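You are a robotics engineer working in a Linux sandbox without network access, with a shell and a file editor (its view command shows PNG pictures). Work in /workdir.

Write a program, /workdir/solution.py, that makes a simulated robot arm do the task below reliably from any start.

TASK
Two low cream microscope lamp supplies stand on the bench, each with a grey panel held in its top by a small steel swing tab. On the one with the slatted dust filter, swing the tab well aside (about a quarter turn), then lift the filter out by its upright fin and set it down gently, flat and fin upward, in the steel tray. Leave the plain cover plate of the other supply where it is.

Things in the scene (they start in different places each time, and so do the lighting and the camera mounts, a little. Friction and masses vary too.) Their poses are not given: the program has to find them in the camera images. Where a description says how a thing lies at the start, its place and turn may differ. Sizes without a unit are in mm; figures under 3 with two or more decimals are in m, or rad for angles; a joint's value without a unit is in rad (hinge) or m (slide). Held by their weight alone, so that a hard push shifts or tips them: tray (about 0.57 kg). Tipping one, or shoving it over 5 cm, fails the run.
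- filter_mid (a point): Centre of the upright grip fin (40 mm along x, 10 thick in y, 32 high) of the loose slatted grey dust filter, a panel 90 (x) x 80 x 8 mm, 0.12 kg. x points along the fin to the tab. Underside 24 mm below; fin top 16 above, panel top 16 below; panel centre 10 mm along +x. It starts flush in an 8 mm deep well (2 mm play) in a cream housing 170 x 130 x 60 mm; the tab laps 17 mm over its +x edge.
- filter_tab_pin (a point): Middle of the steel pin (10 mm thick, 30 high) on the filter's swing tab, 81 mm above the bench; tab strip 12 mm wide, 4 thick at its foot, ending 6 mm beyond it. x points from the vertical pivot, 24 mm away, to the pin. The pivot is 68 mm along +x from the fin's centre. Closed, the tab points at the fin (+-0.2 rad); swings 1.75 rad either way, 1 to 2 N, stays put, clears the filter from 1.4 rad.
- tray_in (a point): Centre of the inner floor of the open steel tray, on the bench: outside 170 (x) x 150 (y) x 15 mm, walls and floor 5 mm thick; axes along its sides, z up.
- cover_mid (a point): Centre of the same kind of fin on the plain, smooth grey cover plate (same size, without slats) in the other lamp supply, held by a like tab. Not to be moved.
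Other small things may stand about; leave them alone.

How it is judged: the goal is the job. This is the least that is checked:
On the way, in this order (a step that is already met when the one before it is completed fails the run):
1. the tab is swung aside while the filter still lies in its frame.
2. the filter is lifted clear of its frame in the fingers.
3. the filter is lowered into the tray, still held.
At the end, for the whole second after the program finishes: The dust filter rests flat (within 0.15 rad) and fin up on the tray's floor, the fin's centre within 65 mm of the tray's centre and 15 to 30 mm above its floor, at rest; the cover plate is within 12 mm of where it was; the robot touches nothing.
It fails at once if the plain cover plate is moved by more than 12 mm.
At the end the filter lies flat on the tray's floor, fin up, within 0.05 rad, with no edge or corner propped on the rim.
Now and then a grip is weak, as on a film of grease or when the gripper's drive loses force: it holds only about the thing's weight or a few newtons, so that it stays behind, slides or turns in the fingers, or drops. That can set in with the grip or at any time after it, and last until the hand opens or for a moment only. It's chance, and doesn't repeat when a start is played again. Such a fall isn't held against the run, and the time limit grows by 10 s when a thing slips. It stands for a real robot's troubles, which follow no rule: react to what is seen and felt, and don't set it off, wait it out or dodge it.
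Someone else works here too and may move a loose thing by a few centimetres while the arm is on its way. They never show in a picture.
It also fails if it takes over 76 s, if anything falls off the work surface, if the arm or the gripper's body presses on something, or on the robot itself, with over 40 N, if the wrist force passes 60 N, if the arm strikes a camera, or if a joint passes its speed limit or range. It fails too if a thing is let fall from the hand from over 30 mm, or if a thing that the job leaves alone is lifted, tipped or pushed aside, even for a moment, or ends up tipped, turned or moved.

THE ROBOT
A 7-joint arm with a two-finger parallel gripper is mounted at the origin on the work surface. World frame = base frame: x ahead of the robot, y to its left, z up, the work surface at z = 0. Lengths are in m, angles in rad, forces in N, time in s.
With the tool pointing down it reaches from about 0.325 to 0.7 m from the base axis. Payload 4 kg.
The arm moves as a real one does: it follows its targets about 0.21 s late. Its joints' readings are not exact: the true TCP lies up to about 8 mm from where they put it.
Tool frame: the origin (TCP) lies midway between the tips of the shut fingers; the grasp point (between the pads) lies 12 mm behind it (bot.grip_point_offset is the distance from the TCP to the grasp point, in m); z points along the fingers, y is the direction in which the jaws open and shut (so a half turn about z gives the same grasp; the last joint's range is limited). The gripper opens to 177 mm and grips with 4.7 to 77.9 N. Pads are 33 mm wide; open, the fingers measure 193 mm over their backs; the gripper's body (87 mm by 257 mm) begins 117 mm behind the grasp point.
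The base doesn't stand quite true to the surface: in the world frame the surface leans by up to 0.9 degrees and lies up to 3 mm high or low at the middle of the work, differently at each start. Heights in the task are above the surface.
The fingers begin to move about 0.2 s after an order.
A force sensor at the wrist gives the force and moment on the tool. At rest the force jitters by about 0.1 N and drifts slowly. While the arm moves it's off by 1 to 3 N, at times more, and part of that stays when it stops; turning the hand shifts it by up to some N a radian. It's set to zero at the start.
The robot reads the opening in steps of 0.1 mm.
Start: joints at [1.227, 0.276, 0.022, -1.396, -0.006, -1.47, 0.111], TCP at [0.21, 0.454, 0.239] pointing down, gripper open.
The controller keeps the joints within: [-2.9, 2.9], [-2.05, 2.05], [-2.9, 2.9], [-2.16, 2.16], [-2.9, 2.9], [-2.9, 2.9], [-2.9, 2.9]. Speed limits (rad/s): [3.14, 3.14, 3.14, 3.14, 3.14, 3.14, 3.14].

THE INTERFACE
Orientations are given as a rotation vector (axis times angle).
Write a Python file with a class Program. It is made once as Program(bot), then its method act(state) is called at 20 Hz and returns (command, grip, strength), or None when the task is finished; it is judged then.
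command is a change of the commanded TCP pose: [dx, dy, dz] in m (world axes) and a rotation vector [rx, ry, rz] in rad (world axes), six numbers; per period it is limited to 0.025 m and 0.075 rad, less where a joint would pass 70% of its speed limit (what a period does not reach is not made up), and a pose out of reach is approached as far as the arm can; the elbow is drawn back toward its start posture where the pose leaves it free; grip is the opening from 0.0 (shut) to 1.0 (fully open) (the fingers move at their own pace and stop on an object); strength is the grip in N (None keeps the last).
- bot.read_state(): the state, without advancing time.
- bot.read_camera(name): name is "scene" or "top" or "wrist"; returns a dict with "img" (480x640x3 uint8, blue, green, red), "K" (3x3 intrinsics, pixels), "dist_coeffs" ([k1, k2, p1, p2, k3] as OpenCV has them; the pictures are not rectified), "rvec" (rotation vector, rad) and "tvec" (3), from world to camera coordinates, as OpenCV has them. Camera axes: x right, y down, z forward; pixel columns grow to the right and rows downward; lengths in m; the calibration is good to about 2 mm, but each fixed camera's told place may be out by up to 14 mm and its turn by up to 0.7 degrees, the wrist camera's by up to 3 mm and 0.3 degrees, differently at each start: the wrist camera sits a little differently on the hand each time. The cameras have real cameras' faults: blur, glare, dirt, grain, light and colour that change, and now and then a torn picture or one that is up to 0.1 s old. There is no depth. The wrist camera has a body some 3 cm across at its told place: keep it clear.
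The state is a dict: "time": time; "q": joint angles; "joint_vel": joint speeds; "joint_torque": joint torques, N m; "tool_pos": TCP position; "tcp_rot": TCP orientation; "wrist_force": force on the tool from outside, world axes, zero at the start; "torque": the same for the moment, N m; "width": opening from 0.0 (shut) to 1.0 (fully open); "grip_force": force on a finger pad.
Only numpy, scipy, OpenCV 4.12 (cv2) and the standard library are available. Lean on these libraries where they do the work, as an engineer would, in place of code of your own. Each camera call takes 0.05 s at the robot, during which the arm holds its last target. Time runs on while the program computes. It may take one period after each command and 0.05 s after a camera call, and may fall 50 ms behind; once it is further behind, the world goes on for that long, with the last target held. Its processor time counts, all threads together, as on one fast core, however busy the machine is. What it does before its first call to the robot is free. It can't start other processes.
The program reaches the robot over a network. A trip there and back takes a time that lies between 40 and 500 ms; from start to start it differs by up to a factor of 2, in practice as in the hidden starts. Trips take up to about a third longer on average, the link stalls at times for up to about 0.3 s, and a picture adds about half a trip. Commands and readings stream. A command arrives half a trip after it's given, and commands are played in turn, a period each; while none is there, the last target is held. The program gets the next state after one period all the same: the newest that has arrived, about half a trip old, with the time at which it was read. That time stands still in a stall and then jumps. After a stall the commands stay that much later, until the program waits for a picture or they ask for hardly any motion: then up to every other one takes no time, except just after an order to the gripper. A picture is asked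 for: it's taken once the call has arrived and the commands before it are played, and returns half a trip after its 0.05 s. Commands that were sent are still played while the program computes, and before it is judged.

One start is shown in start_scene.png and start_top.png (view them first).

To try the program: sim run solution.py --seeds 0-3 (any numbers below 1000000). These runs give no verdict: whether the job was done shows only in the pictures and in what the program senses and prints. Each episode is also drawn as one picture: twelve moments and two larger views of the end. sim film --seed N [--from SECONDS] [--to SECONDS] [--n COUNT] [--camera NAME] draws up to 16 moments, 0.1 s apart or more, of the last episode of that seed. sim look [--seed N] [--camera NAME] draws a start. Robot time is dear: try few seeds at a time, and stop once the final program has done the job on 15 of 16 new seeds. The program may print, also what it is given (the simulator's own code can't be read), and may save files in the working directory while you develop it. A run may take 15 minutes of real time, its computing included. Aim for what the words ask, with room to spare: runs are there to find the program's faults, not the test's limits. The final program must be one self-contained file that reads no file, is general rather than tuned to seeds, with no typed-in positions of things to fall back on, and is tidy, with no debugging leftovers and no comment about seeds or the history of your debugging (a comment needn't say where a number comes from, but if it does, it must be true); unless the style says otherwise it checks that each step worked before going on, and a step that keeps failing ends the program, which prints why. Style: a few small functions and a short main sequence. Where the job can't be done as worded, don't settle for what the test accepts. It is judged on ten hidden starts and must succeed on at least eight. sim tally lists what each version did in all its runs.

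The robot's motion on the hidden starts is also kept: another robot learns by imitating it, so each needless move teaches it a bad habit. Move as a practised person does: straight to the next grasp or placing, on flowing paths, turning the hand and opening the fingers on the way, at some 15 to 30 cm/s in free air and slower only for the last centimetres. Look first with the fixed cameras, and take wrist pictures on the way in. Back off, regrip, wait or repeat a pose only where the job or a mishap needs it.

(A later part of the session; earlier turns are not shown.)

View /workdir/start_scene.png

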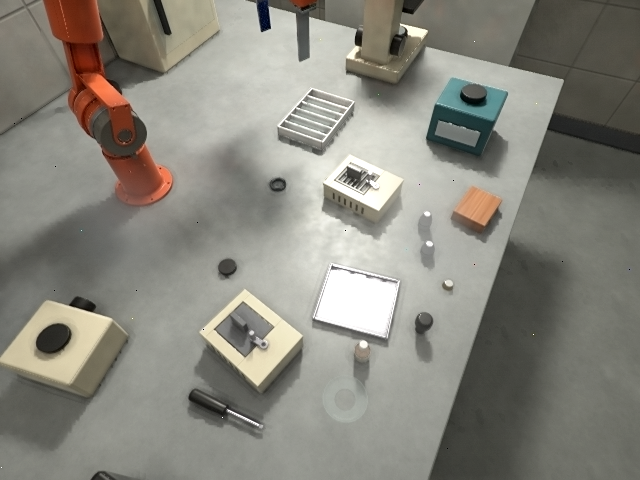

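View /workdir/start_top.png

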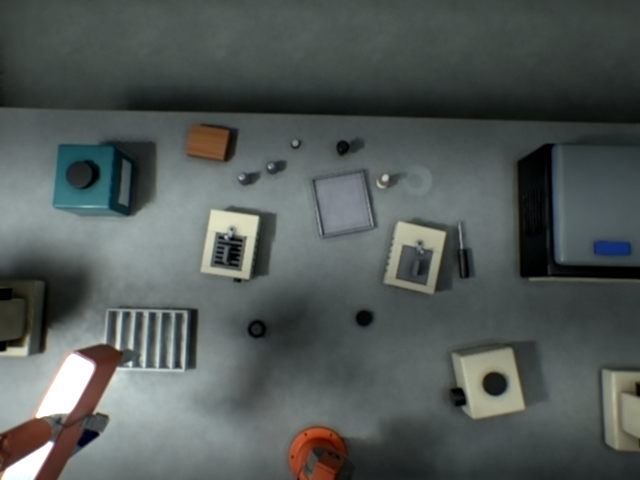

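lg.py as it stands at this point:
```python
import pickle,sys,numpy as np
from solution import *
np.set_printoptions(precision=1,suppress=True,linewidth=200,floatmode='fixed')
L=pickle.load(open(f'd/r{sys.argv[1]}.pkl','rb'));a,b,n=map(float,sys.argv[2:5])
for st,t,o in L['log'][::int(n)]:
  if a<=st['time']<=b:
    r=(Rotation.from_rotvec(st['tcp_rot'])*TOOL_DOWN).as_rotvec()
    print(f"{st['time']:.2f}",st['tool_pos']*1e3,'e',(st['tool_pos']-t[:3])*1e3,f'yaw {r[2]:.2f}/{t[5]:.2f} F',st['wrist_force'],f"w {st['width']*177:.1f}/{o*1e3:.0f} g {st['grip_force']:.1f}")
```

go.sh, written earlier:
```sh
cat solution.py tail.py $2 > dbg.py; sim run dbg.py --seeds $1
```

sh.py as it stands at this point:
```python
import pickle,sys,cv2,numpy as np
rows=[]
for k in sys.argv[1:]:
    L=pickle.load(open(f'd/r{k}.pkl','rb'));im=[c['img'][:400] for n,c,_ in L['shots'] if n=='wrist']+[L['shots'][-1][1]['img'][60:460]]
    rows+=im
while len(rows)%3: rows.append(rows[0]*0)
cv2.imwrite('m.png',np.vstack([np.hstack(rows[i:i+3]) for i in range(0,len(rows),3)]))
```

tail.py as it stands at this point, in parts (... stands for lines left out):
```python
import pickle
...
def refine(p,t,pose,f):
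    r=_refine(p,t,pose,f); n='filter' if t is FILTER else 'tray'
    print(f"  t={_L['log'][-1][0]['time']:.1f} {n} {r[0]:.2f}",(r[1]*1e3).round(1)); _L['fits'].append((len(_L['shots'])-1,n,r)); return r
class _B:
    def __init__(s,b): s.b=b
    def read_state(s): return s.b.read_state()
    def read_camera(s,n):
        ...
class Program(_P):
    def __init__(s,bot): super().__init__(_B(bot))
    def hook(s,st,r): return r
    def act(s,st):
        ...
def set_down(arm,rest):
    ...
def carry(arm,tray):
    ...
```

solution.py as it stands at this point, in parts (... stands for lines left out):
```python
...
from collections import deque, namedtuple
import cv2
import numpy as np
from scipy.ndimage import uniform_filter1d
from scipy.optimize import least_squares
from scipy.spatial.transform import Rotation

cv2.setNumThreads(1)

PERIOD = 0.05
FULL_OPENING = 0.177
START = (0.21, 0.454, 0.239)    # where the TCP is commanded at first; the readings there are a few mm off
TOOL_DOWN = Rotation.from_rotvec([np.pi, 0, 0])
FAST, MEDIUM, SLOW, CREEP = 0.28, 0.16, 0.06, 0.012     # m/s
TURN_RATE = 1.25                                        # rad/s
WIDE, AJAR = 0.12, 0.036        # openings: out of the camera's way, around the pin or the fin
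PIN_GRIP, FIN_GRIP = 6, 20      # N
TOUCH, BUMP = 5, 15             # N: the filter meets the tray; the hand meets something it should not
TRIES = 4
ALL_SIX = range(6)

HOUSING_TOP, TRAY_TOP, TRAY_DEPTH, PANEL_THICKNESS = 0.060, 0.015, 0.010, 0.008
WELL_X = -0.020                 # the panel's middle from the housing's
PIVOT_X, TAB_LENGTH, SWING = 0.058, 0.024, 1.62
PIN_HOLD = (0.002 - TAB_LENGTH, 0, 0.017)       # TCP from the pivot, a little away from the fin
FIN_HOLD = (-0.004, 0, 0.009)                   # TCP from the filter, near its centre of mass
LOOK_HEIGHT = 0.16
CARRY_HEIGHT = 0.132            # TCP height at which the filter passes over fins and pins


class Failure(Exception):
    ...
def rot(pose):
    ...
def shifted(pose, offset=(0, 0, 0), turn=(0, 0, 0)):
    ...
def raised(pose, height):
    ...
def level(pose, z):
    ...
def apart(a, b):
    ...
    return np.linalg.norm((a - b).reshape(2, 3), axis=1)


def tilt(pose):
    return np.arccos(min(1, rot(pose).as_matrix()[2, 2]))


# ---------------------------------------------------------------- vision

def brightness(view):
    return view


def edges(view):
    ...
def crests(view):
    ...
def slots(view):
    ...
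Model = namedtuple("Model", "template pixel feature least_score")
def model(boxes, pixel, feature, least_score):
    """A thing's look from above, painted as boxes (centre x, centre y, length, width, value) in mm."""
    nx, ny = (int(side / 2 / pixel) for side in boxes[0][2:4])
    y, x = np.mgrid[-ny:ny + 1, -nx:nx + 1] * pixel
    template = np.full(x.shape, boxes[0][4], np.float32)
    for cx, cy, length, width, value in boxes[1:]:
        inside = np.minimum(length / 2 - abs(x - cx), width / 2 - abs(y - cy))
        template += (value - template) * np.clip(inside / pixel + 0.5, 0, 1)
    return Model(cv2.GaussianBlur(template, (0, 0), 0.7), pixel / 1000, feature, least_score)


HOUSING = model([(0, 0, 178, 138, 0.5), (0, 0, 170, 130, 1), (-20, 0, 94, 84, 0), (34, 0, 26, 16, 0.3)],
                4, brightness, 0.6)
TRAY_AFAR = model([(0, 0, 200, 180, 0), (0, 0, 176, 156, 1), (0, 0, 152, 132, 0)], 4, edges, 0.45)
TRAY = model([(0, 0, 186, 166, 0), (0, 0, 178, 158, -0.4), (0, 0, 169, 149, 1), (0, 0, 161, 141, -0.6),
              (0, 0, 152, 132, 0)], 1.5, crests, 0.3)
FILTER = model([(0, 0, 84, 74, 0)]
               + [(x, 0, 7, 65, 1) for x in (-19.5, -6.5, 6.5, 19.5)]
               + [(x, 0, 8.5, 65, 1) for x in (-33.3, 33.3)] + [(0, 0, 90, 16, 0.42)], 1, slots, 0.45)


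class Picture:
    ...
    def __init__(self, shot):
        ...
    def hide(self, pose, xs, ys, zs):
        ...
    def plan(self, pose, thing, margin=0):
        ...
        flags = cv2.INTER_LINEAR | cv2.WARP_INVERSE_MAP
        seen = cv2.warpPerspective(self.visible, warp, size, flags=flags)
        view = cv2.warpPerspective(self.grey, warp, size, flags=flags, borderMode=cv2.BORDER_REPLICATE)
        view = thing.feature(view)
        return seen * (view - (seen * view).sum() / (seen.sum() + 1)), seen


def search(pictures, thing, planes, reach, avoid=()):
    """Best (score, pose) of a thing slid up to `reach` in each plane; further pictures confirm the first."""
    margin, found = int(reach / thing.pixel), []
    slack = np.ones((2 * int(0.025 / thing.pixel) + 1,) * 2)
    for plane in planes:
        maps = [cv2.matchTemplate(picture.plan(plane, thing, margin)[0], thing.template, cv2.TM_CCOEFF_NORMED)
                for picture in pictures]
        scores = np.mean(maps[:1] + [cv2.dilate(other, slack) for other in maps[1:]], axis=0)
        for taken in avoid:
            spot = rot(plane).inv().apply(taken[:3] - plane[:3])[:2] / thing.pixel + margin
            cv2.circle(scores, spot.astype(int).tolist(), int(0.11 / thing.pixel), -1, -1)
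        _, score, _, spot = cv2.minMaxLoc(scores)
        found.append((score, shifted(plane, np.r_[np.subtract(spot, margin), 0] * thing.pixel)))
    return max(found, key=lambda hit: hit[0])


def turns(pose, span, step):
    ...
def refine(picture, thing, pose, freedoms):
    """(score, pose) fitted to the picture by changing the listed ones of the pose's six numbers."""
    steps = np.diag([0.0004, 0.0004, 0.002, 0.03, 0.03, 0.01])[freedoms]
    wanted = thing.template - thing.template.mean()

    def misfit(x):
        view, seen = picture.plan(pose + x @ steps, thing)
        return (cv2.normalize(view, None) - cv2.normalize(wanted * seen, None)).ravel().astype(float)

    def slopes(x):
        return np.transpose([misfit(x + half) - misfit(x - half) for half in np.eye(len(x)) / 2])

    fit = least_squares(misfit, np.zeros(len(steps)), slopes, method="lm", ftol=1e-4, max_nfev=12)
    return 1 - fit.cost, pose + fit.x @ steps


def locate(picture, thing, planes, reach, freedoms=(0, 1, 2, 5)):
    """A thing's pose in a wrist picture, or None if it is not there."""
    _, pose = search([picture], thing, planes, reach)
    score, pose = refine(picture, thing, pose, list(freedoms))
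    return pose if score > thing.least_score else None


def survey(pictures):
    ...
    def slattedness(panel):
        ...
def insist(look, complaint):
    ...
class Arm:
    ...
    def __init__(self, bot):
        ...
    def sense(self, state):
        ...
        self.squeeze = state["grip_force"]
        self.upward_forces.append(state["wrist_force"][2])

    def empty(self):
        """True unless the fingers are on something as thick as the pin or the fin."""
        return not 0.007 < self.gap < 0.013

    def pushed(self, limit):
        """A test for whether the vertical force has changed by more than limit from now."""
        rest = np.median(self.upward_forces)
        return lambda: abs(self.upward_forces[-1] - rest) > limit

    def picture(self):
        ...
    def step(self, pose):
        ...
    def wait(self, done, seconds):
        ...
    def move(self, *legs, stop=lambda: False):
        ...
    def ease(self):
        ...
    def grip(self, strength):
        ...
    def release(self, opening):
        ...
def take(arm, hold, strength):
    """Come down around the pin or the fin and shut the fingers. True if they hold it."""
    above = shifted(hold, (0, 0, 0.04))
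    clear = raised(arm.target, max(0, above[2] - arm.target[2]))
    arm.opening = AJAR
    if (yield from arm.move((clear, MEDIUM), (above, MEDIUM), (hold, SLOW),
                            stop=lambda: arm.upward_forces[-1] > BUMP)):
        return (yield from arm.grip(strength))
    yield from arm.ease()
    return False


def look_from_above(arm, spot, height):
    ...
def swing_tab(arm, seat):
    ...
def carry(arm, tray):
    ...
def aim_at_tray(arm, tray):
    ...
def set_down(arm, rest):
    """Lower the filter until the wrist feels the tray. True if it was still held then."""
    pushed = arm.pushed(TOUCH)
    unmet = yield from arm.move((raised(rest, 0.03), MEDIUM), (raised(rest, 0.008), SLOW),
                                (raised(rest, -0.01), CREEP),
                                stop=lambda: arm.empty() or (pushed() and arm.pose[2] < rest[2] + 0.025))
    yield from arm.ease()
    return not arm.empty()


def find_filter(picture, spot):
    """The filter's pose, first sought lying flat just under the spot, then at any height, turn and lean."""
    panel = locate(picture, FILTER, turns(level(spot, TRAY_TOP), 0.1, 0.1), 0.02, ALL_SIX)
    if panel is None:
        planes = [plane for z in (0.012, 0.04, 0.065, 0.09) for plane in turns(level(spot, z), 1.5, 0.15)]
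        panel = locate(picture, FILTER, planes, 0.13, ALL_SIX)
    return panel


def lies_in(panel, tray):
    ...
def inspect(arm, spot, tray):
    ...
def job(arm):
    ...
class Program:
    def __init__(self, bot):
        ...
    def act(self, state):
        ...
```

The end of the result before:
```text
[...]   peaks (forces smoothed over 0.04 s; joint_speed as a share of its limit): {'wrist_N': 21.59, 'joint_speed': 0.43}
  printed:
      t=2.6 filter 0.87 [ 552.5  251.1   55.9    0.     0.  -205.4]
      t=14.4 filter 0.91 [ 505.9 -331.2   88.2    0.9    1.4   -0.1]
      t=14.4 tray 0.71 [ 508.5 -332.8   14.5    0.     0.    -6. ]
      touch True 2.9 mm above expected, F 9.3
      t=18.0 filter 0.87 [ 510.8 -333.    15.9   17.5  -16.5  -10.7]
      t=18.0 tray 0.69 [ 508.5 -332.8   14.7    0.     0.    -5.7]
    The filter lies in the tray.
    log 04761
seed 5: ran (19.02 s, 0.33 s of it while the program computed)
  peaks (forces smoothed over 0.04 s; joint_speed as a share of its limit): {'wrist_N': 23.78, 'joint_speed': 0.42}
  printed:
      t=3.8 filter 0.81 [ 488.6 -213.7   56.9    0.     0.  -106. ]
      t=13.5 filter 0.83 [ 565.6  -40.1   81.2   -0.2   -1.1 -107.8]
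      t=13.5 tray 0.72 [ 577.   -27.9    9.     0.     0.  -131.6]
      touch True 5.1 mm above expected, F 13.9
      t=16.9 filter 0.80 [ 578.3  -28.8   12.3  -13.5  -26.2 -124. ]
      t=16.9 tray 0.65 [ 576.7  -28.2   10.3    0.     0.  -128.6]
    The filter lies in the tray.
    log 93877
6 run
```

```bash
cd /workdir; cat > tab.py <<'E'
import pickle,sys
from solution import *
ims=[]
M=Model(np.zeros((400,400)),.0002,lambda v:v,0)
for k in sys.argv[1:]:
    L=pickle.load(open(f'd/r{k}.pkl','rb'));p=Picture(L['shots'][L['tab']][1]);seat=L['fits'][0][2][1]
    v=p.plan(shifted(seat,(.058,0,.006)),M)[0];v=cv2.cvtColor(cv2.normalize(v,None,0,255,cv2.NORM_MINMAX).astype('u1'),cv2.COLOR_GRAY2BGR)
    for a in(1.4,1.75): cv2.line(v,(200,200),(int(200-190*np.cos(a)),int(200-190*np.sin(a))),(0,0,255))
    ims.append(v[:300])
while len(ims)%3: ims.append(ims[0]*0)
cv2.imwrite('m.png',np.vstack([np.hstack(ims[i:i+3]) for i in range(0,len(ims),3)]))
E
cat > pl.py <<'E'
import pickle,sys,cv2,numpy as np
rows=[]
for k in sys.argv[1:]:
    L=pickle.load(open(f'd/r{k}.pkl','rb'))['log'];im=np.full((240,1600,3),255,'u1');t=np.array([s['time'] for s,_,_ in L]);sc=1600/max(20,t[-1])
    for x in range(int(t[-1])+1): cv2.putText(im,str(x),(int(x*sc),235),0,.4,(0,0,0))
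    for f in(-20,-10,0,10,20,30): cv2.line(im,(0,150-3*f),(1600,150-3*f),(220,220,220))
    def pl(y,c): cv2.polylines(im,[np.c_[t*sc,150-np.array(y)].astype('i4')],0,c,1,cv2.LINE_AA)
    for i,c in enumerate([(0,0,255),(0,160,0),(255,0,0)]): pl([3*s['wrist_force'][i] for s,_,_ in L],c)
    pl([s['tool_pos'][2]*800 for s,_,_ in L],(0,0,0));pl([-s['grip_force']*3 for s,_,_ in L],(200,0,200));pl([s['width']*177 for s,_,_ in L],(0,180,255))
    cv2.putText(im,k,(5,100),0,.5,(0,0,0));rows.append(im)
cv2.imwrite('p.png',np.vstack(rows))
E
K="61227 03700 81188 07906 04761 93877"; python3 tab.py $K; python3 pl.py $K; python3 lg.py 07906 15.6 17.6 1
```

View /workdir/m.png

View /workdir/p.png

```text
15.64 [515.5 282.1  35.2] e [ 0.1 -0.5 14.5] yaw 0.01/0.01 F [ 0.8 -0.8 -0.9] w 9.9/0 g 20.0
15.68 [515.3 282.4  33.1] e [-0.1 -0.2 13.0] yaw 0.01/0.01 F [ 0.7 -0.8 -1.6] w 9.9/0 g 20.0
15.74 [515.2 282.5  30.5] e [-0.2 -0.1 11.0] yaw 0.01/0.01 F [ 0.7 -1.1 -1.5] w 9.9/0 g 20.0
15.80 [515.2 282.5  28.3] e [-0.2 -0.2  9.4] yaw 0.01/0.01 F [ 0.4 -1.3 -1.4] w 9.9/0 g 20.0
15.84 [515.2 282.4  27.0] e [-0.2 -0.2  8.7] yaw 0.01/0.01 F [ 0.2 -1.3 -1.6] w 9.9/0 g 20.0
15.88 [515.2 282.4  25.9] e [-0.2 -0.2  8.2] yaw 0.01/0.01 F [-0.0 -1.3 -1.6] w 9.9/0 g 20.0
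15.93 [515.2 282.5  24.9] e [-0.2 -0.2  7.7] yaw 0.01/0.01 F [ 0.2 -1.3 -1.1] w 9.9/0 g 20.0
15.98 [515.2 282.5  24.0] e [-0.2 -0.2  7.4] yaw 0.01/0.01 F [ 0.4 -1.8 -1.3] w 9.9/0 g 20.0
16.02 [515.3 282.5  23.4] e [-0.1 -0.2  7.5] yaw 0.01/0.01 F [-0.1 -1.5 -1.7] w 9.9/0 g 20.0
16.10 [515.3 282.5  22.2] e [-0.1 -0.2  6.9] yaw 0.01/0.01 F [-0.0 -1.1 -1.9] w 9.9/0 g 20.0
16.14 [515.3 282.5  21.7] e [-0.1 -0.2  6.9] yaw 0.02/0.01 F [-0.3 -1.3 -1.3] w 9.9/0 g 20.0
16.19 [515.3 282.5  21.0] e [-0.1 -0.2  6.9] yaw 0.02/0.01 F [ 0.1 -1.4 -1.3] w 9.9/0 g 20.0
16.23 [515.3 282.5  20.6] e [-0.1 -0.2  7.1] yaw 0.01/0.01 F [ 0.2 -1.3 -1.0] w 9.9/0 g 20.0
16.31 [515.3 282.4  19.6] e [-0.1 -0.2  6.6] yaw 0.01/0.01 F [ 0.2 -1.2 -0.5] w 9.9/0 g 20.0
16.33 [515.3 282.4  19.5] e [-0.1 -0.3  7.1] yaw 0.02/0.01 F [ 0.0 -1.0  2.1] w 9.9/0 g 20.0
16.38 [515.3 282.4  19.4] e [-0.1 -0.3  7.7] yaw 0.02/0.01 F [ 0.2 -1.4  3.7] w 9.9/0 g 20.0
16.44 [515.3 282.3  19.4] e [-0.1 -0.3 -1.0] yaw 0.02/0.01 F [-0.1 -0.8  7.9] w 9.9/0 g 20.0
16.50 [515.4 282.3  19.3] e [-0.1 -0.3 -1.0] yaw 0.02/0.01 F [-1.6 -1.5 12.0] w 9.9/120 g 20.0
16.55 [515.4 282.3  19.3] e [-0.1 -0.3 -1.1] yaw 0.02/0.01 F [-2.3 -2.0 14.9] w 9.9/120 g 20.0
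16.60 [515.4 282.3  19.3] e [-0.0 -0.3 -1.1] yaw 0.02/0.01 F [-3.3 -2.2 17.8] w 9.9/120 g 20.0
16.65 [515.4 282.3  19.3] e [-0.0 -0.3 -1.1] yaw 0.02/0.01 F [-4.0 -2.7 21.0] w 9.9/120 g 20.0
16.71 [515.4 282.3  19.2] e [-0.0 -0.3 -1.1] yaw 0.02/0.01 F [-4.5 -3.3 25.0] w 9.9/120 g 20.0
16.74 [515.6 282.4  19.2] e [ 0.1 -0.2 -1.1] yaw 0.02/0.01 F [-4.7 -3.4 26.6] w 9.9/120 g 20.0
16.79 [515.7 282.5  19.2] e [ 0.3 -0.1 -1.2] yaw 0.02/0.01 F [-5.8 -3.5 28.5] w 9.9/120 g 20.0
16.85 [515.9 282.6  19.2] e [ 0.5 -0.1 -1.2] yaw 0.02/0.01 F [-6.1 -3.9 31.2] w 9.9/120 g 20.0
16.89 [515.9 282.6  19.2] e [ 0.5 -0.0 -1.2] yaw 0.02/0.01 F [-6.2 -3.8 30.6] w 9.9/120 g 20.0
16.95 [515.9 282.6  19.2] e [ 0.5 -0.1 -1.2] yaw 0.02/0.01 F [-5.6 -3.5 29.4] w 9.9/120 g 20.0
16.99 [515.9 282.6  19.2] e [ 0.5 -0.1 -1.2] yaw 0.02/0.01 F [-3.2 -2.7 24.1] w 9.9/120 g 20.0
17.06 [516.0 282.7  18.8] e [ 0.6  0.1 -1.6] yaw 0.02/0.01 F [ 0.3 -0.9  3.9] w 10.7/120 g 0.0
17.09 [516.0 282.9  17.3] e [ 0.6  0.3 -4.2] yaw 0.02/0.01 F [ 1.5  0.7 -4.1] w 14.2/120 g 0.0
17.14 [515.6 282.3  18.4] e [ 0.2 -0.4 -5.4] yaw 0.02/0.01 F [ 0.4 -0.9  2.4] w 22.3/120 g 0.0
17.19 [515.3 282.0  17.4] e [-0.1 -0.6 -9.8] yaw 0.01/0.01 F [ 0.5 -0.3 -2.4] w 31.5/120 g 0.0
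17.25 [515.1 281.4  18.2] e [ -0.3  -1.3 -13.6] yaw 0.01/0.01 F [ 0.4 -1.2  1.2] w 42.9/120 g 0.0
17.31 [514.9 280.8  17.6] e [ -0.5  -1.8 -19.9] yaw 0.01/0.01 F [ 0.3 -1.5 -1.8] w 54.5/120 g 0.0
17.35 [514.6 280.9  18.0] e [ -0.8  -1.8 -26.3] yaw 0.01/0.01 F [ 0.0 -0.9  0.9] w 62.8/120 g 0.0
17.38 [514.5 281.1  17.5] e [ -0.9  -1.5 -34.8] yaw 0.01/0.01 F [-0.1 -0.9 -1.7] w 69.4/120 g 0.0
17.45 [514.6 281.3  18.0] e [ -0.8  -1.4 -42.4] yaw 0.01/0.01 F [ 0.7 -0.7  0.3] w 82.7/120 g 0.0
17.50 [514.2 280.9  17.7] e [ -1.2  -1.7 -50.7] yaw 0.01/0.01 F [-0.3 -1.2 -1.4] w 92.7/120 g 0.0
17.54 [514.3 280.8  18.0] e [ -1.1  -1.8 -58.3] yaw 0.01/0.01 F [ 0.1 -1.4 -0.3] w 101.0/120 g 0.0
17.59 [514.2 281.1  18.1] e [ -1.2  -1.4 -65.0] yaw 0.01/0.01 F [ 0.3 -0.8 -1.1] w 111.0/120 g 0.0
```

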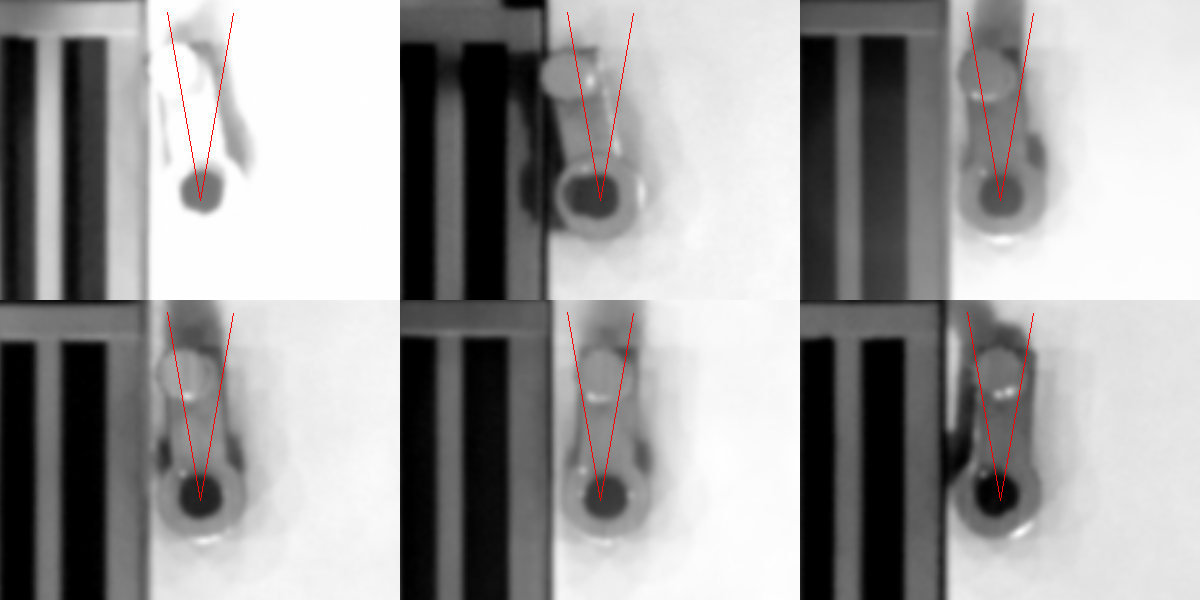

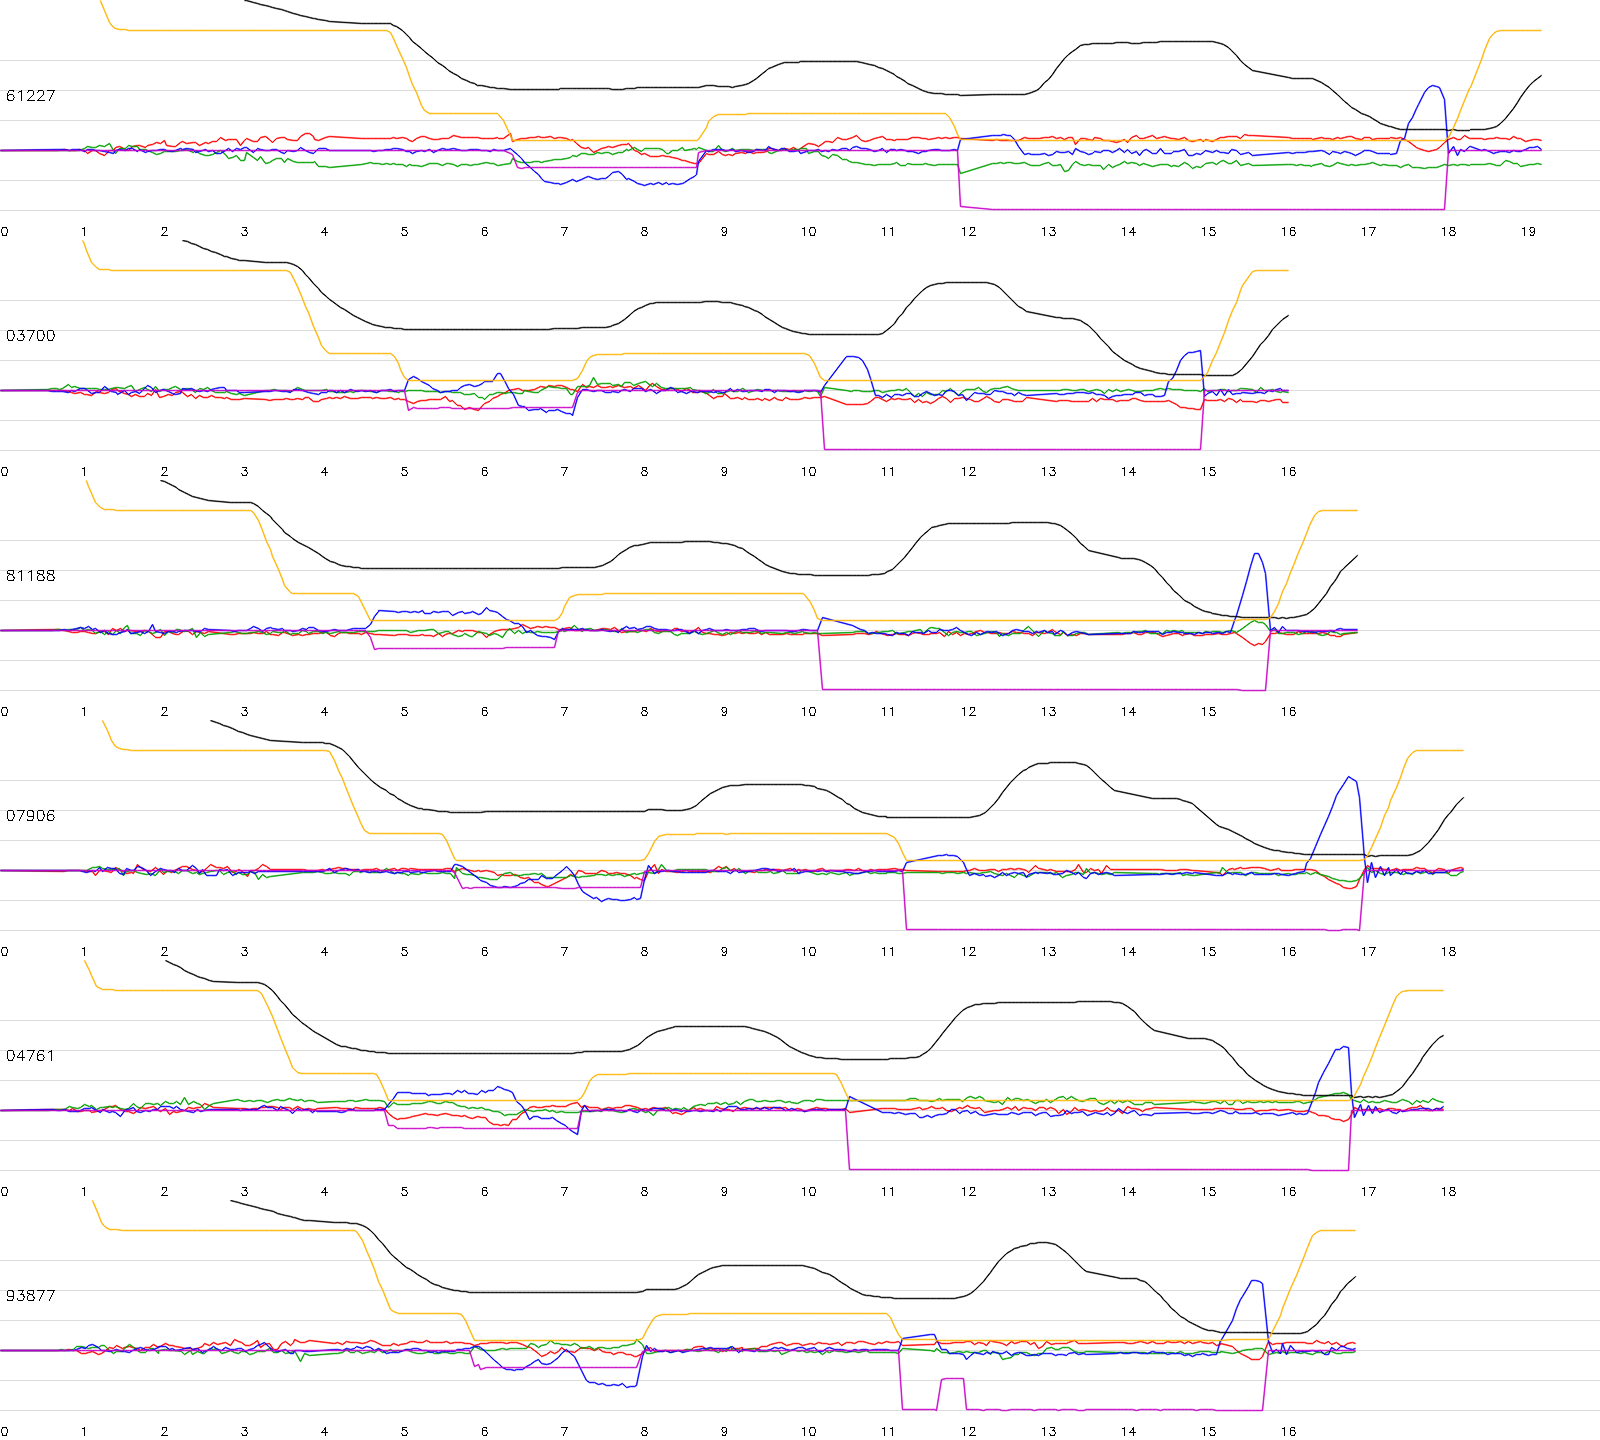

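```bash
cd /workdir; python3 - <<'E'
s=open('solution.py').read()
s=s.replace("0.06, 0.012     # m/s","0.06, 0.006     # m/s").replace("0.024, 1.62","0.024, 1.72").replace("TOUCH, BUMP = 5,","TOUCH, BUMP = 3,")
s=s.replace("0.060, 0.015, 0.010, 0.008","0.060, 0.012, 0.0065, 0.008")
a=s.index("    pushed = arm.pushed(TOUCH)");b=s.index("def find_filter")
s=s[:a]+'''    pushed = arm.pushed(TOUCH)

    def down():
        return arm.empty() or arm.bumped() or (pushed() and arm.pose[2] < rest[2] + 0.006)

    yield from arm.move((raised(rest, 0.03), MEDIUM), (raised(rest, 0.003), SLOW), (raised(rest, -0.015), CREEP),
                        stop=down)
    yield from arm.ease()
    return not arm.empty()


'''+s[b:]
s=s.replace('''    def pushed(self''','''    def bumped(self):
        return self.upward_forces[-1] > BUMP

    def pushed(self''').replace(''',
                            stop=lambda: arm.upward_forces[-1] > BUMP)''',', stop=arm.bumped)')
open('solution.py','w').write(s)
E
cat > drop.py <<'E'
_Q=Program;_c2=carry;_S={}
def carry(arm,tray):
    _S.setdefault('a',arm.target.copy());_S.setdefault('b',tray.copy())
    return _c2(arm,tray)
class Program(_Q):
    n=None
    def act(s,st):
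        if s.n is not None and s.n<22 and s.arm.opening==0: st=dict(st,width=min(st['width'],.0099/.177))
        return super().act(st)
    def hook(s,st,r):
        if 'a' in _S and s.n is None:
            a,b,t=_S['a'],_S['b'],s.arm.target
            if (t[2]-a[2]>-FR*.1 if FR<0 else np.linalg.norm(t[:2]-a[:2])>FR*np.linalg.norm(b[:2]-a[:2])): s.n=0;print('  INJECT',FR,st['time'])
        if s.n is not None:
            s.n+=1
            if s.n<7: return r[0],.014/.177,r[2]
        return r
E
i=6; for f in -0.01 -0.25 0.15 0.5 0.75 0.98; do (echo "FR=$f"; cat drop.py) > x.py; sh go.sh $i x.py | grep -v -E "^1 run|printed"; i=$((i+1)); done
```

```text
seed 6: ran (35.26 s, 1.68 s of it while the program computed)
  peaks (forces smoothed over 0.04 s; joint_speed as a share of its limit): {'wrist_N': 45.5, 'joint_speed': 0.46}
      t=4.2 filter 0.87 [ 536.2 -247.9   63.5    0.     0.   -55.7]
      INJECT -0.01 12.2083
      CARRY STOPPED 12.9833 [ 0.5315 -0.2474  0.1027  0.      0.0002 -0.0615] 0.002957316798196167 -0.955141457274632
      t=14.5 filter 0.44 [ 546.8 -245.3   55.   402.   680.2  -18.4]
      t=14.5 filter 1.00 [ 370.6 -279.1   90.     0.     0.   988.5]
      t=14.5 tray 0.66 [553.6  17.   19.6   0.    0.  162.4]
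      t=20.1 filter 0.12 [ 368.4 -275.2   14.2  -11.4  -43.4  983.7]
      t=20.1 filter 1.00 [ 365.5 -452.5   90.     0.     0.  2333.1]
      t=20.1 tray 0.37 [528.7 -36.8  -7.8   0.    0.  176.4]
      t=25.6 filter 0.04 [ 371.8 -444.     3.7   84.7    5.2 2317.1]
      t=25.6 filter 1.00 [  490.2  -553.1    90.      0.      0.  -3061.8]
      t=25.6 tray 0.34 [528.  -57.5  11.8   0.    0.  305.7]
      t=32.7 filter 0.02 [  497.6  -524.9     9.4    -1.4   -44.3 -2423.3]
      t=32.7 filter 1.00 [  552.8  -390.3    90.      0.      0.  -1072.4]
      t=32.7 tray 1.00 [ 502.   -34.6   12.     0.     0.  -200. ]
    Giving up: the filter cannot be brought into the tray
    log 27081
seed 6 drawn, picture: /workdir/pics/film_28_6.png
seed 7: ran (34.05 s, 1.63 s of it while the program computed)
  peaks (forces smoothed over 0.04 s; joint_speed as a share of its limit): {'wrist_N': 10.93, 'joint_speed': 0.55}
      t=4.0 filter 0.88 [ 544.2 -231.8   57.9    0.     0.  -125.6]
      INJECT -0.25 12.1667
      CARRY STOPPED 13.0917 [ 0.5389 -0.1893  0.1307 -0.0007 -0.0048 -0.1279] 0.002161116121758737 0.2806546179007449
      t=15.1 filter 0.43 [ 532.1 -191.    47.1 -196.8  178.9  -83.8]
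      t=15.1 filter 1.00 [ 384.8 -188.7   90.     0.     0.   772.1]
      t=15.1 tray 1.00 [ 434.9  321.8   12.     0.     0.  -500. ]
      t=20.6 filter 0.05 [ 365.3 -179.8   12.8   14.9  -47.9  770.9]
      t=20.6 filter 1.00 [ 239.1 -286.1   65.     0.     0.  1371.8]
      t=20.6 tray 1.00 [ 434.9  321.8   12.     0.     0.  -500. ]
      t=26.1 filter -0.07 [ 215.3 -298.1   10.2  151.5  -61.9 1352.5]
      t=26.1 filter 1.00 [ 226.2 -442.9   90.     0.     0.  2121.4]
      t=26.1 tray 1.00 [ 434.9  321.8   12.     0.     0.  -500. ]
      t=31.6 filter 0.09 [ 231.5 -424.5    4.    54.8  -63.9 2174.6]
      t=31.6 filter 1.00 [  297.4  -558.8    90.      0.      0.  -2998.7]
      t=31.6 tray 1.00 [ 434.9  321.8   12.     0.     0.  -500. ]
    Giving up: the filter cannot be brought into the tray
    log 85333
seed 7 drawn, picture: /workdir/pics/film_29_7.png
seed 8: ran (37.69 s, 1.67 s of it while the program computed)
  peaks (forces smoothed over 0.04 s; joint_speed as a share of its limit): {'wrist_N': 11.32, 'joint_speed': 0.43}; upsets: ['tray was moved 16 mm at 12.8 s']
      t=2.8 filter 0.85 [502.6 262.8  61.2   0.    0.  143.9]
      INJECT 0.15 11.725
      CARRY STOPPED 12.5917 [ 0.5491  0.1255  0.135  -0.0006 -0.0054  0.0416] 0.005118432919954904 0.06902621972897988
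      t=14.5 filter 0.24 [ 550.2  123.7   29.5 -392.9   84.2  -71.6]
      t=14.5 filter 1.00 [ 385.6   82.    65.     0.     0.  1091.6]
      t=14.5 tray 0.76 [ 626.3  -28.3   11.     0.     0.  -119.8]
      t=20.5 filter 0.06 [ 387.9   54.8    7.    33.    95.1 1079. ]
      t=20.5 filter 1.00 [ 347.6  -90.    65.     0.     0.  2136.6]
      t=20.5 tray 0.76 [ 628.1  -31.8   11.5    0.     0.  -119.4]
      t=26.3 filter 0.10 [ 372.9  -93.1   11.8   40.1  -11.  2125.4]
      t=26.3 filter 1.00 [  471.3  -215.8    90.      0.      0.  -3101.9]
      t=26.3 tray 0.79 [ 633.3  -32.2    9.5    0.     0.  -115.9]
      t=35.0 filter 0.25 [ 458.3 -233.7   17.8  160.7   37.1 3072.1]
      t=35.0 filter 1.00 [  633.   -226.2    90.      0.      0.  -2507. ]
      t=35.0 tray 0.73 [ 633.9  -28.6   10.7    0.     0.  -121.6]
    Giving up: the filter cannot be brought into the tray
    log 60291
seed 8 drawn, picture: /workdir/pics/film_30_8.png
seed 9: ran (33.52 s, 1.64 s of it while the program computed)
  peaks (forces smoothed over 0.04 s; joint_speed as a share of its limit): {'wrist_N': 10.02, 'joint_speed': 0.53}; upsets: ['tray was moved 22 mm at 13.5 s']
      t=3.7 filter 0.87 [ 486.2 -240.2   63.3    0.     0.   135.4]
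      INJECT 0.5 12.6417
      CARRY STOPPED 13.3833 [ 0.6198  0.1045  0.1359  0.0009 -0.0044 -0.1137] 0.005118432919954904 0.2422139740133368
      t=15.0 filter 0.12 [626.3 105.5   9.5   5.6 -27.3  -4. ]
      t=15.0 filter 1.00 [453.3 149.9  90.    0.    0.  486.3]
      t=15.0 tray 0.65 [ 645.5  250.9    8.9    0.     0.  -216.2]
      t=20.4 filter 0.08 [446.7 170.   13.   -5.4 -19.1 577.6]
      t=20.4 filter 1.00 [ 290.4   79.9   65.     0.     0.  1230.8]
      t=20.4 tray 0.61 [ 636.6  252.5    8.3    0.     0.  -213.6]
      t=25.9 filter 0.14 [ 316.1   87.8   32.4  123.   -66.7 1100.3]
      t=25.9 filter 1.00 [ 291.2  -85.9   90.     0.     0.  2275.1]
      t=25.9 tray 0.25 [636.1 229.    8.3   0.    0.   14.3]
      t=31.2 filter 0.08 [ 286.1  -94.5   10.2   -7.7   42.1 2161. ]
      t=31.2 filter 1.00 [ 367.4 -244.8   90.     0.     0.  2869.3]
      t=31.2 tray 1.00 [ 609.9  244.7   12.     0.     0.  -600. ]
    Giving up: the filter cannot be brought into the tray
    log 55514
seed 9 drawn, picture: /workdir/pics/film_31_9.png
seed 10: ran (35.81 s, 1.82 s of it while the program computed)
  peaks (forces smoothed over 0.04 s; joint_speed as a share of its limit): {'wrist_N': 11.31, 'joint_speed': 0.49}
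      t=3.8 filter 0.88 [ 515.7 -209.7   59.3    0.     0.  -168.3]
      INJECT 0.75 14.3
      CARRY STOPPED 15.15 [ 0.6554  0.1782  0.1276  0.0058 -0.0096 -0.1097] 0.004322232243517474 1.149273621257534
      t=16.9 filter 0.35 [ 651.2  154.7   57.8  289.2 -192.5   79.6]
      t=16.9 filter 1.00 [499.1 185.2  90.    0.    0.  790.3]
      t=16.9 tray 0.52 [651.1 199.8  12.1   0.    0.  -78.1]
      t=22.1 filter 0.16 [483.2 182.6  10.3 -20.1 -77.2 781.5]
      t=22.1 filter 1.00 [ 369.7   67.7   65.     0.     0.  1534.9]
      t=22.1 tray 0.48 [650.4 196.3   9.7   0.    0.  -81. ]
      t=27.6 filter 0.16 [ 349.9   70.    19.2 -334.6   23.4 1665.3]
      t=27.6 filter 1.00 [ 455.6  -85.5   90.     0.     0.  2879.5]
      t=27.6 tray 0.52 [653.1 235.8  15.6   0.    0.  -63.6]
      t=33.4 filter 0.09 [ 476.5  -70.6   11.4 -168.9  176.2 2724.4]
      t=33.4 filter 1.00 [  633.7   -67.6    65.      0.      0.  -2208.7]
      t=33.4 tray 0.37 [659.1 226.5   9.7   0.    0.  -46. ]
    Giving up: the filter cannot be brought into the tray
    log 56287
seed 10 drawn, picture: /workdir/pics/film_32_10.png
seed 11: ran (31.51 s, 0.6 s of it while the program computed)
  peaks (forces smoothed over 0.04 s; joint_speed as a share of its limit): {'wrist_N': 10.78, 'joint_speed': 0.43}
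      t=2.5 filter 0.80 [ 483.9  249.6   52.2    0.     0.  -234. ]
      INJECT 0.98 12.975
      t=13.7 filter 0.31 [552.6   8.4  35.6   0.   -0.3 -22.4]
      t=13.7 tray 0.67 [562.5  20.2   7.8   0.    0.    7.7]
      touch False 71.1 mm above expected, F 0.5
      t=15.9 filter 0.50 [ 564.    -3.2   54.4  256.3 -392.5 -182.7]
      t=15.9 tray 0.69 [562.2  20.    8.    0.    0.    8.2]
      t=20.8 filter 0.81 [ 550.7   -0.    14.2  -52.4  -63.1 -330.8]
      t=20.8 tray 0.69 [561.9  20.9   6.9   0.    0.    8.1]
      t=25.5 filter 0.83 [567.6  19.8  78.2  -0.8  -0.9  18.5]
      t=25.5 tray 0.73 [562.4  18.6   7.9   0.    0.    3.7]
      touch True -0.0 mm above expected, F 4.7
      t=29.2 filter 0.83 [564.1  17.1   9.8  27.4 -33.2  -0.5]
      t=29.2 tray 0.67 [562.3  18.4   8.4   0.    0.    3.2]
    The filter lies in the tray.
    log 78688
seed 11 drawn, picture: /workdir/pics/film_33_11.png
```

```bash
cd /workdir; python3 - <<'E'
import pickle,cv2,numpy as np
r=[]
for k,i in (('27081',3),('85333',3),('60291',3),('55514',3),('56287',3),('78688',4)):
    r.append(pickle.load(open(f'd/r{k}.pkl','rb'))['shots'][i][1]['img'])
cv2.imwrite('m.png',np.vstack([np.hstack(r[:3]),np.hstack(r[3:])]))
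E
python3 lg.py 27081 0 36 1 | awk -F'F ' '{gsub(/[\[\]]/," ",$2);split($2,a," "); if (a[1]^2+a[2]^2+a[3]^2>300) print}' | head
```

View /workdir/m.png

```text
30.50 [ 477.6 -528.9  144.8] e [-10.6  19.2   4.8] yaw -2.29/-2.80   -12.6   9.9  11.2  w 35.8/36 g 8.9
30.56 [ 478.9 -527.6  144.9] e [-9.3 20.4 -1.0] yaw -2.36/-2.80   -14.9  15.6  15.3  w 35.8/36 g 11.9
30.61 [ 480.1 -526.6  145.0] e [-7.9 20.9 -1.3] yaw -2.42/-2.79   -17.2  20.4  17.0  w 35.7/120 g 14.4
30.65 [ 481.1 -525.9  145.0] e [-6.5 20.7 -1.9] yaw -2.47/-2.78   -18.2  24.7  19.1  w 35.7/120 g 16.4
30.71 [ 482.6 -524.9  145.1] e [-4.4 20.2 -2.8] yaw -2.55/-2.75   -19.7  29.9  21.8  w 35.6/120 g 19.2
30.76 [ 484.0 -524.2  145.2] e [-2.3 18.8 -4.0] yaw -2.61/-2.71   -20.8  32.0  22.9  w 35.1/120 g 20.6
30.79 [ 485.2 -524.5  145.2] e [-0.1 16.0 -5.6] yaw -2.65/-2.67   -20.1  32.3  22.1  w 33.4/120 g 20.4
30.84 [ 486.6 -524.8  145.3] e [ 2.4 12.7 -7.5] yaw -2.69/-2.62   -18.7  31.6  17.8  w 31.5/120 g 20.2
30.84 [ 486.6 -524.8  145.3] e [ 3.6  9.6 -9.5] yaw -2.69/-2.56   -18.7  31.6  17.8  w 31.5/120 g 20.2
30.96 [ 487.5 -523.0  145.7] e [  5.4   8.9 -10.8] yaw -2.76/-2.52   -22.5  31.1  12.8  w 34.0/120 g 20.2
```

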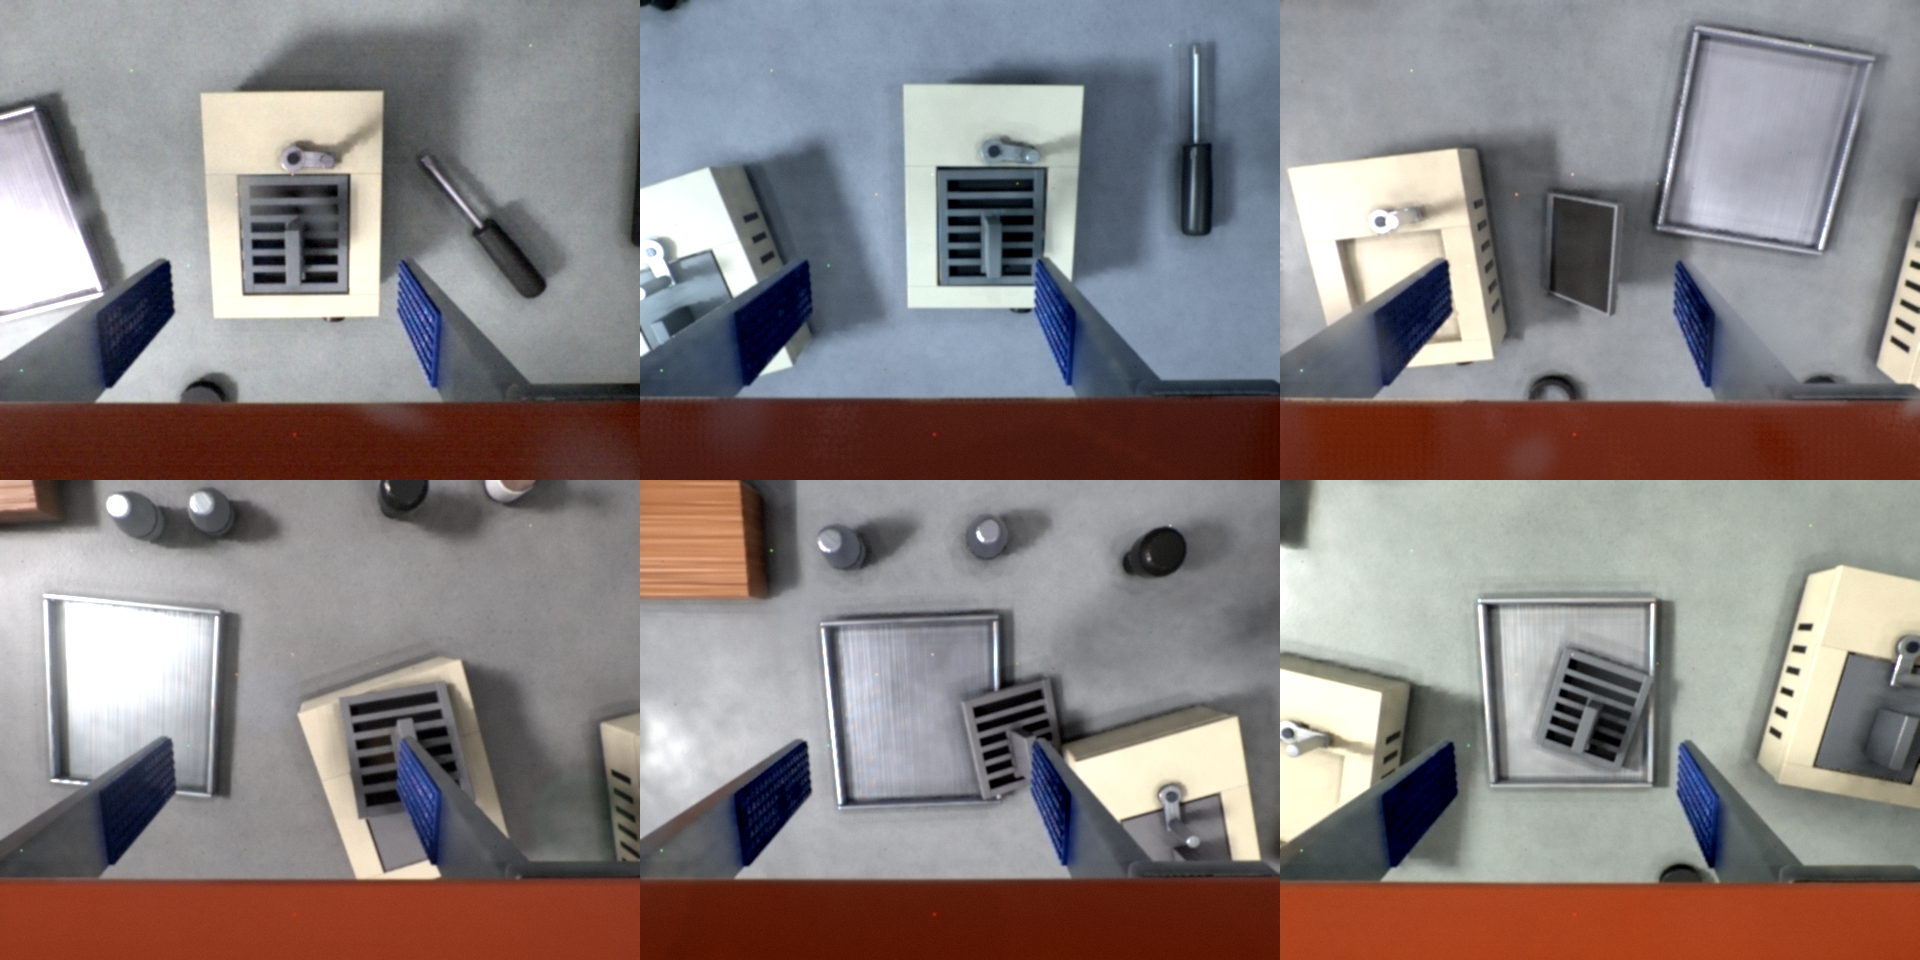

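```bash
cd /workdir; python3 - <<'E'
s=open('solution.py').read()
s=s.replace('''        maps = [cv2.matchTemplate(picture.plan(plane, thing, margin)[0], thing.template, cv2.TM_CCOEFF_NORMED)
                for picture in pictures]
''','''        maps = [likeness(*picture.plan(plane, thing, margin), thing.template) for picture in pictures]
''')
s=s.replace('''def search(''','''def likeness(view, seen, template):
    """The template's correlation at each place in a view; zero where half of it or more is hidden."""
    scores = cv2.matchTemplate(view, template, cv2.TM_CCOEFF_NORMED)
    share = cv2.blur(seen, template.shape[::-1], anchor=(0, 0))
    return scores * (share[:scores.shape[0], :scores.shape[1]] > 0.5)


def search(''')
s=s.replace('''    _, pose = search([picture], thing, planes, reach)
    score, pose = refine(picture, thing, pose, list(freedoms))
    return pose if score > thing.least_score else None''','''    _, pose = search([picture], thing, planes, reach)
    score, pose = refine(picture, thing, pose, list(freedoms))
    in_view = picture.plan(pose, thing)[1].mean() > 0.4
    return pose if in_view and score > thing.least_score else None''')
s=s.replace("> 0.5)\n","> 0.4)\n").replace("zero where half of it or more is hidden","zero where most of it is hidden")
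s=s.replace("1, slots, 0.45)","1, slots, 0.64)").replace("crests, 0.3)","crests, 0.4)").replace("max_nfev=12","max_nfev=25")
a=s.index("def find_filter");b=s.index("class Program")
s=s[:a]+'''def lies_in_tray(picture, tray):
    """Whether the picture shows the filter down in the tray, with all its corners inside the rim."""
    panel = locate(picture, FILTER, turns(tray, 0.2, 0.1), 0.03)
    if panel is None:
        return False
    picture.hide(panel, (-0.045, 0.045), (-0.04, 0.04), (0,))
    tray = locate(picture, TRAY, turns(tray, 0.2, 0.05), 0.05)
    if tray is None:
        return False
    corners = [shifted(panel, (x, y, 0))[:3] - tray[:3] for x in (-0.045, 0.045) for y in (-0.04, 0.04)]
    return np.all(abs(rot(tray).inv().apply(corners)) < (0.079, 0.069, 0.012))


def find_loose_filter(arm):
    """Look for the filter around the hand, at any height, turn and lean. Gives the pose to take it at."""
    spot = np.r_[arm.pose[:2], 0, 0, 0, 0]
    yield from look_from_above(arm, arm.pose - [0.05, 0, 0, 0, 0, 0], LOOK_HEIGHT)
    planes = [plane for z in (0.012, 0.04, 0.065, 0.1) for plane in turns(raised(spot, z), 1.5, 0.15)]
    panel = insist(lambda: locate(arm.picture(), FILTER, planes, 0.15, freedoms=range(6)),
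                   "the filter is not to be seen lying fin up")
    lean = np.linalg.norm(panel[3:5])
    panel[3:5] *= 0 if lean < 0.09 else min(1, MOST_LEAN / lean)
    return panel


def job(arm):
    panel, tray = insist(lambda: survey([Picture(arm.bot.read_camera(name)) for name in ("top", "scene")]),
                         "the fixed cameras do not show two lamp supplies and a tray")
    panel = yield from swing_tab(arm, panel)
    for _ in range(TRIES):
        if (yield from take(arm, shifted(panel, FIN_HOLD), FIN_GRIP)) and (yield from carry(arm, tray)):
            tray, rest = insist(lambda: aim_at_tray(arm, tray), "the wrist camera does not show the tray")
            if (yield from set_down(arm, rest)):
                yield from look_from_above(arm, rest, 0.10)
                if any(lies_in_tray(arm.picture(), tray) for _ in range(TRIES)):
                    print("The filter lies in the tray.")
                    return
        panel = yield from find_loose_filter(arm)
    raise Failure("the filter keeps sticking, slipping or missing the tray")


'''+s[b:]
a=s.index("def tilt");b=s.index("# ---------------------------------------------------------------- vision")
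s=s[:a]+s[b:]
s=s.replace("ALL_SIX = range(6)\n","MOST_LEAN = 0.35                # rad: the hand leans no further, so that its body stays clear of things\n")
open('solution.py','w').write(s)
E
cat > v4.py <<'E'
import pickle,time
import solution as S
from solution import *
np.set_printoptions(precision=0,suppress=True,linewidth=200)
_r=refine
def rf(*a):
    r=_r(*a);print(f'{r[0]:.2f}',a[2]*1e3,r[1]*1e3,round(a[0].plan(r[1],a[1])[1].mean(),2),end=' ');return r
S.refine=rf
class B:
    def __init__(s,x):s.x=x
    def read_state(s):return s.x[2]
    def read_camera(s,n):return s.x[1]
for k,I in (('27081',(3,4,5)),('85333',(3,4)),('60291',(3,4,5,6)),('55514',(3,4,5)),('56287',(3,4)),('78688',(4,5))):
  for i in I:
    arm=Arm(B(pickle.load(open(f'd/r{k}.pkl','rb'))['shots'][i]));t=time.process_time()
    spot = np.r_[arm.pose[:2], 0, 0, 0, 0]
    planes = [plane for z in (0.012, 0.04, 0.065, 0.1) for plane in turns(raised(spot, z), 1.5, 0.15)]
    print(k,i,end=' ');print(locate(arm.picture(), FILTER, planes, 0.15, freedoms=range(6)) is not None,round(time.process_time()-t,2))
for k in "61227 03700 81188 07906 04761 93877".split():
    L=pickle.load(open(f'd/r{k}.pkl','rb'));arm=Arm(B(L['shots'][4]));print(aim_at_tray(arm,level(arm.pose,.012)) is not None)
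E
OMP_NUM_THREADS=1 python3 v4.py
```

```text
27081 3 0.73 [ 537. -248.   65.    0.    0.   -0.] [ 537. -249.   63.   54.   28.  -67.] 1.0 True 0.3
27081 4 0.57 [ 511. -249.   65.    0.    0.   -0.] [ 512. -248.   63.  -15.   81.  -60.] 1.0 False 0.3
27081 5 0.42 [ 505. -304.  100.    0.    0.   -0.] [ 505. -301.   98.   -2.  139.  -32.] 0.9 False 0.34
85333 3 0.86 [ 545. -232.   65.    0.    0. -150.] [ 544. -232.   59.    4.  -19. -114.] 0.95 True 0.29
85333 4 0.65 [ 526. -230.   65.    0.    0. -150.] [ 528. -230.   66.  -17.   99. -128.] 1.0 True 0.29
60291 3 0.41 [545. 196. 100.   0.   0. 150.] [ 549.  192.  116. -215.  101.  199.] 0.77 False 0.33
60291 4 0.27 [522. 121.  12.   0.   0. 150.] [ 522.  121.   10. -161.   14.  120.] 1.0 False 0.33
60291 5 0.22 [273. -35. 100.   0.   0.  -0.] [273. -35. 100.  13. -27.  -1.] 1.0 False 0.31
60291 6 0.23 [ 494. -188.  100.    0.    0. 1500.] [ 493. -189.  105.   88. -169. 1503.] 0.96 False 0.34
55514 3 0.91 [602.  31. 100.   0.   0.  -0.] [600.  29.  88.  -2. 562.  44.] 0.64 True 0.33
55514 4 0.50 [616.  34.  12.   0.   0. 150.] [602.  62.  73.  -0. 499.  77.] 1.0 False 0.35
55514 5 0.21 [205. 170.  12.   0.   0. 900.] [205. 170.  12. -53.  48. 920.] 1.0 False 0.36
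56287 3 0.85 [620. 113.  12.   0.   0. 150.] [621. 113.  14. 252.  16. 110.] 0.79 True 0.33
56287 4 0.70 [622. 108.  12.   0.   0.  -0.] [621. 111.  18. 303. -26. 106.] 1.0 True 0.34
78688 4 0.81 [ 551.   -0.   12.    0.    0. -300.] [ 551.   -1.   15.  -70.  -68. -325.] 1.0 True 0.35
78688 5 0.81 [ 550.    1.   12.    0.    0. -300.] [ 551.   -0.   14.  -48.  -62. -332.] 1.0 True 0.36
0.88 [ 555.  338.   82.   -0.   -2. -304.] [ 556.  338.   83.   -0.   -2. -298.] 0.57 0.57 [ 540.  343.   12.    0.    0. -254.] [ 540.  343.   13.    0.    0. -246.] 0.44 True
0.91 [624. 254.  82.  -1.   1.  -5.] [624. 254.  84.  -1.   1.  -2.] 0.56 0.71 [631. 247.  12.   0.   0.  45.] [631. 247.  10.   0.   0.  26.] 0.52 True
0.91 [ 438. -245.   82.    2.   -2. -202.] [ 439. -245.   85.    2.   -2. -203.] 0.57 0.76 [ 441. -250.   12.    0.    0. -152.] [ 442. -249.    8.    0.    0. -172.] 0.5 True
0.90 [544. 244.  81.   0.  -1.  -1.] [545. 244.  82.   0.  -1.   1.] 0.56 0.63 [519. 282.  12.   0.   0.  -1.] [519. 283.  12.   0.   0.  14.] 0.4 True
0.91 [ 504. -330.   82.    1.    1.   -3.] [ 506. -331.   88.    1.    1.   -0.] 0.57 0.71 [ 508. -333.   12.    0.    0.   -3.] [ 509. -333.   14.    0.    0.   -6.] 0.51 True
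0.83 [ 565.  -40.   82.   -0.   -1. -105.] [ 566.  -40.   81.   -0.   -1. -108.] 0.58 0.72 [ 577.  -28.   12.    0.    0. -155.] [ 577.  -28.    9.    0.    0. -131.] 0.53 True
```

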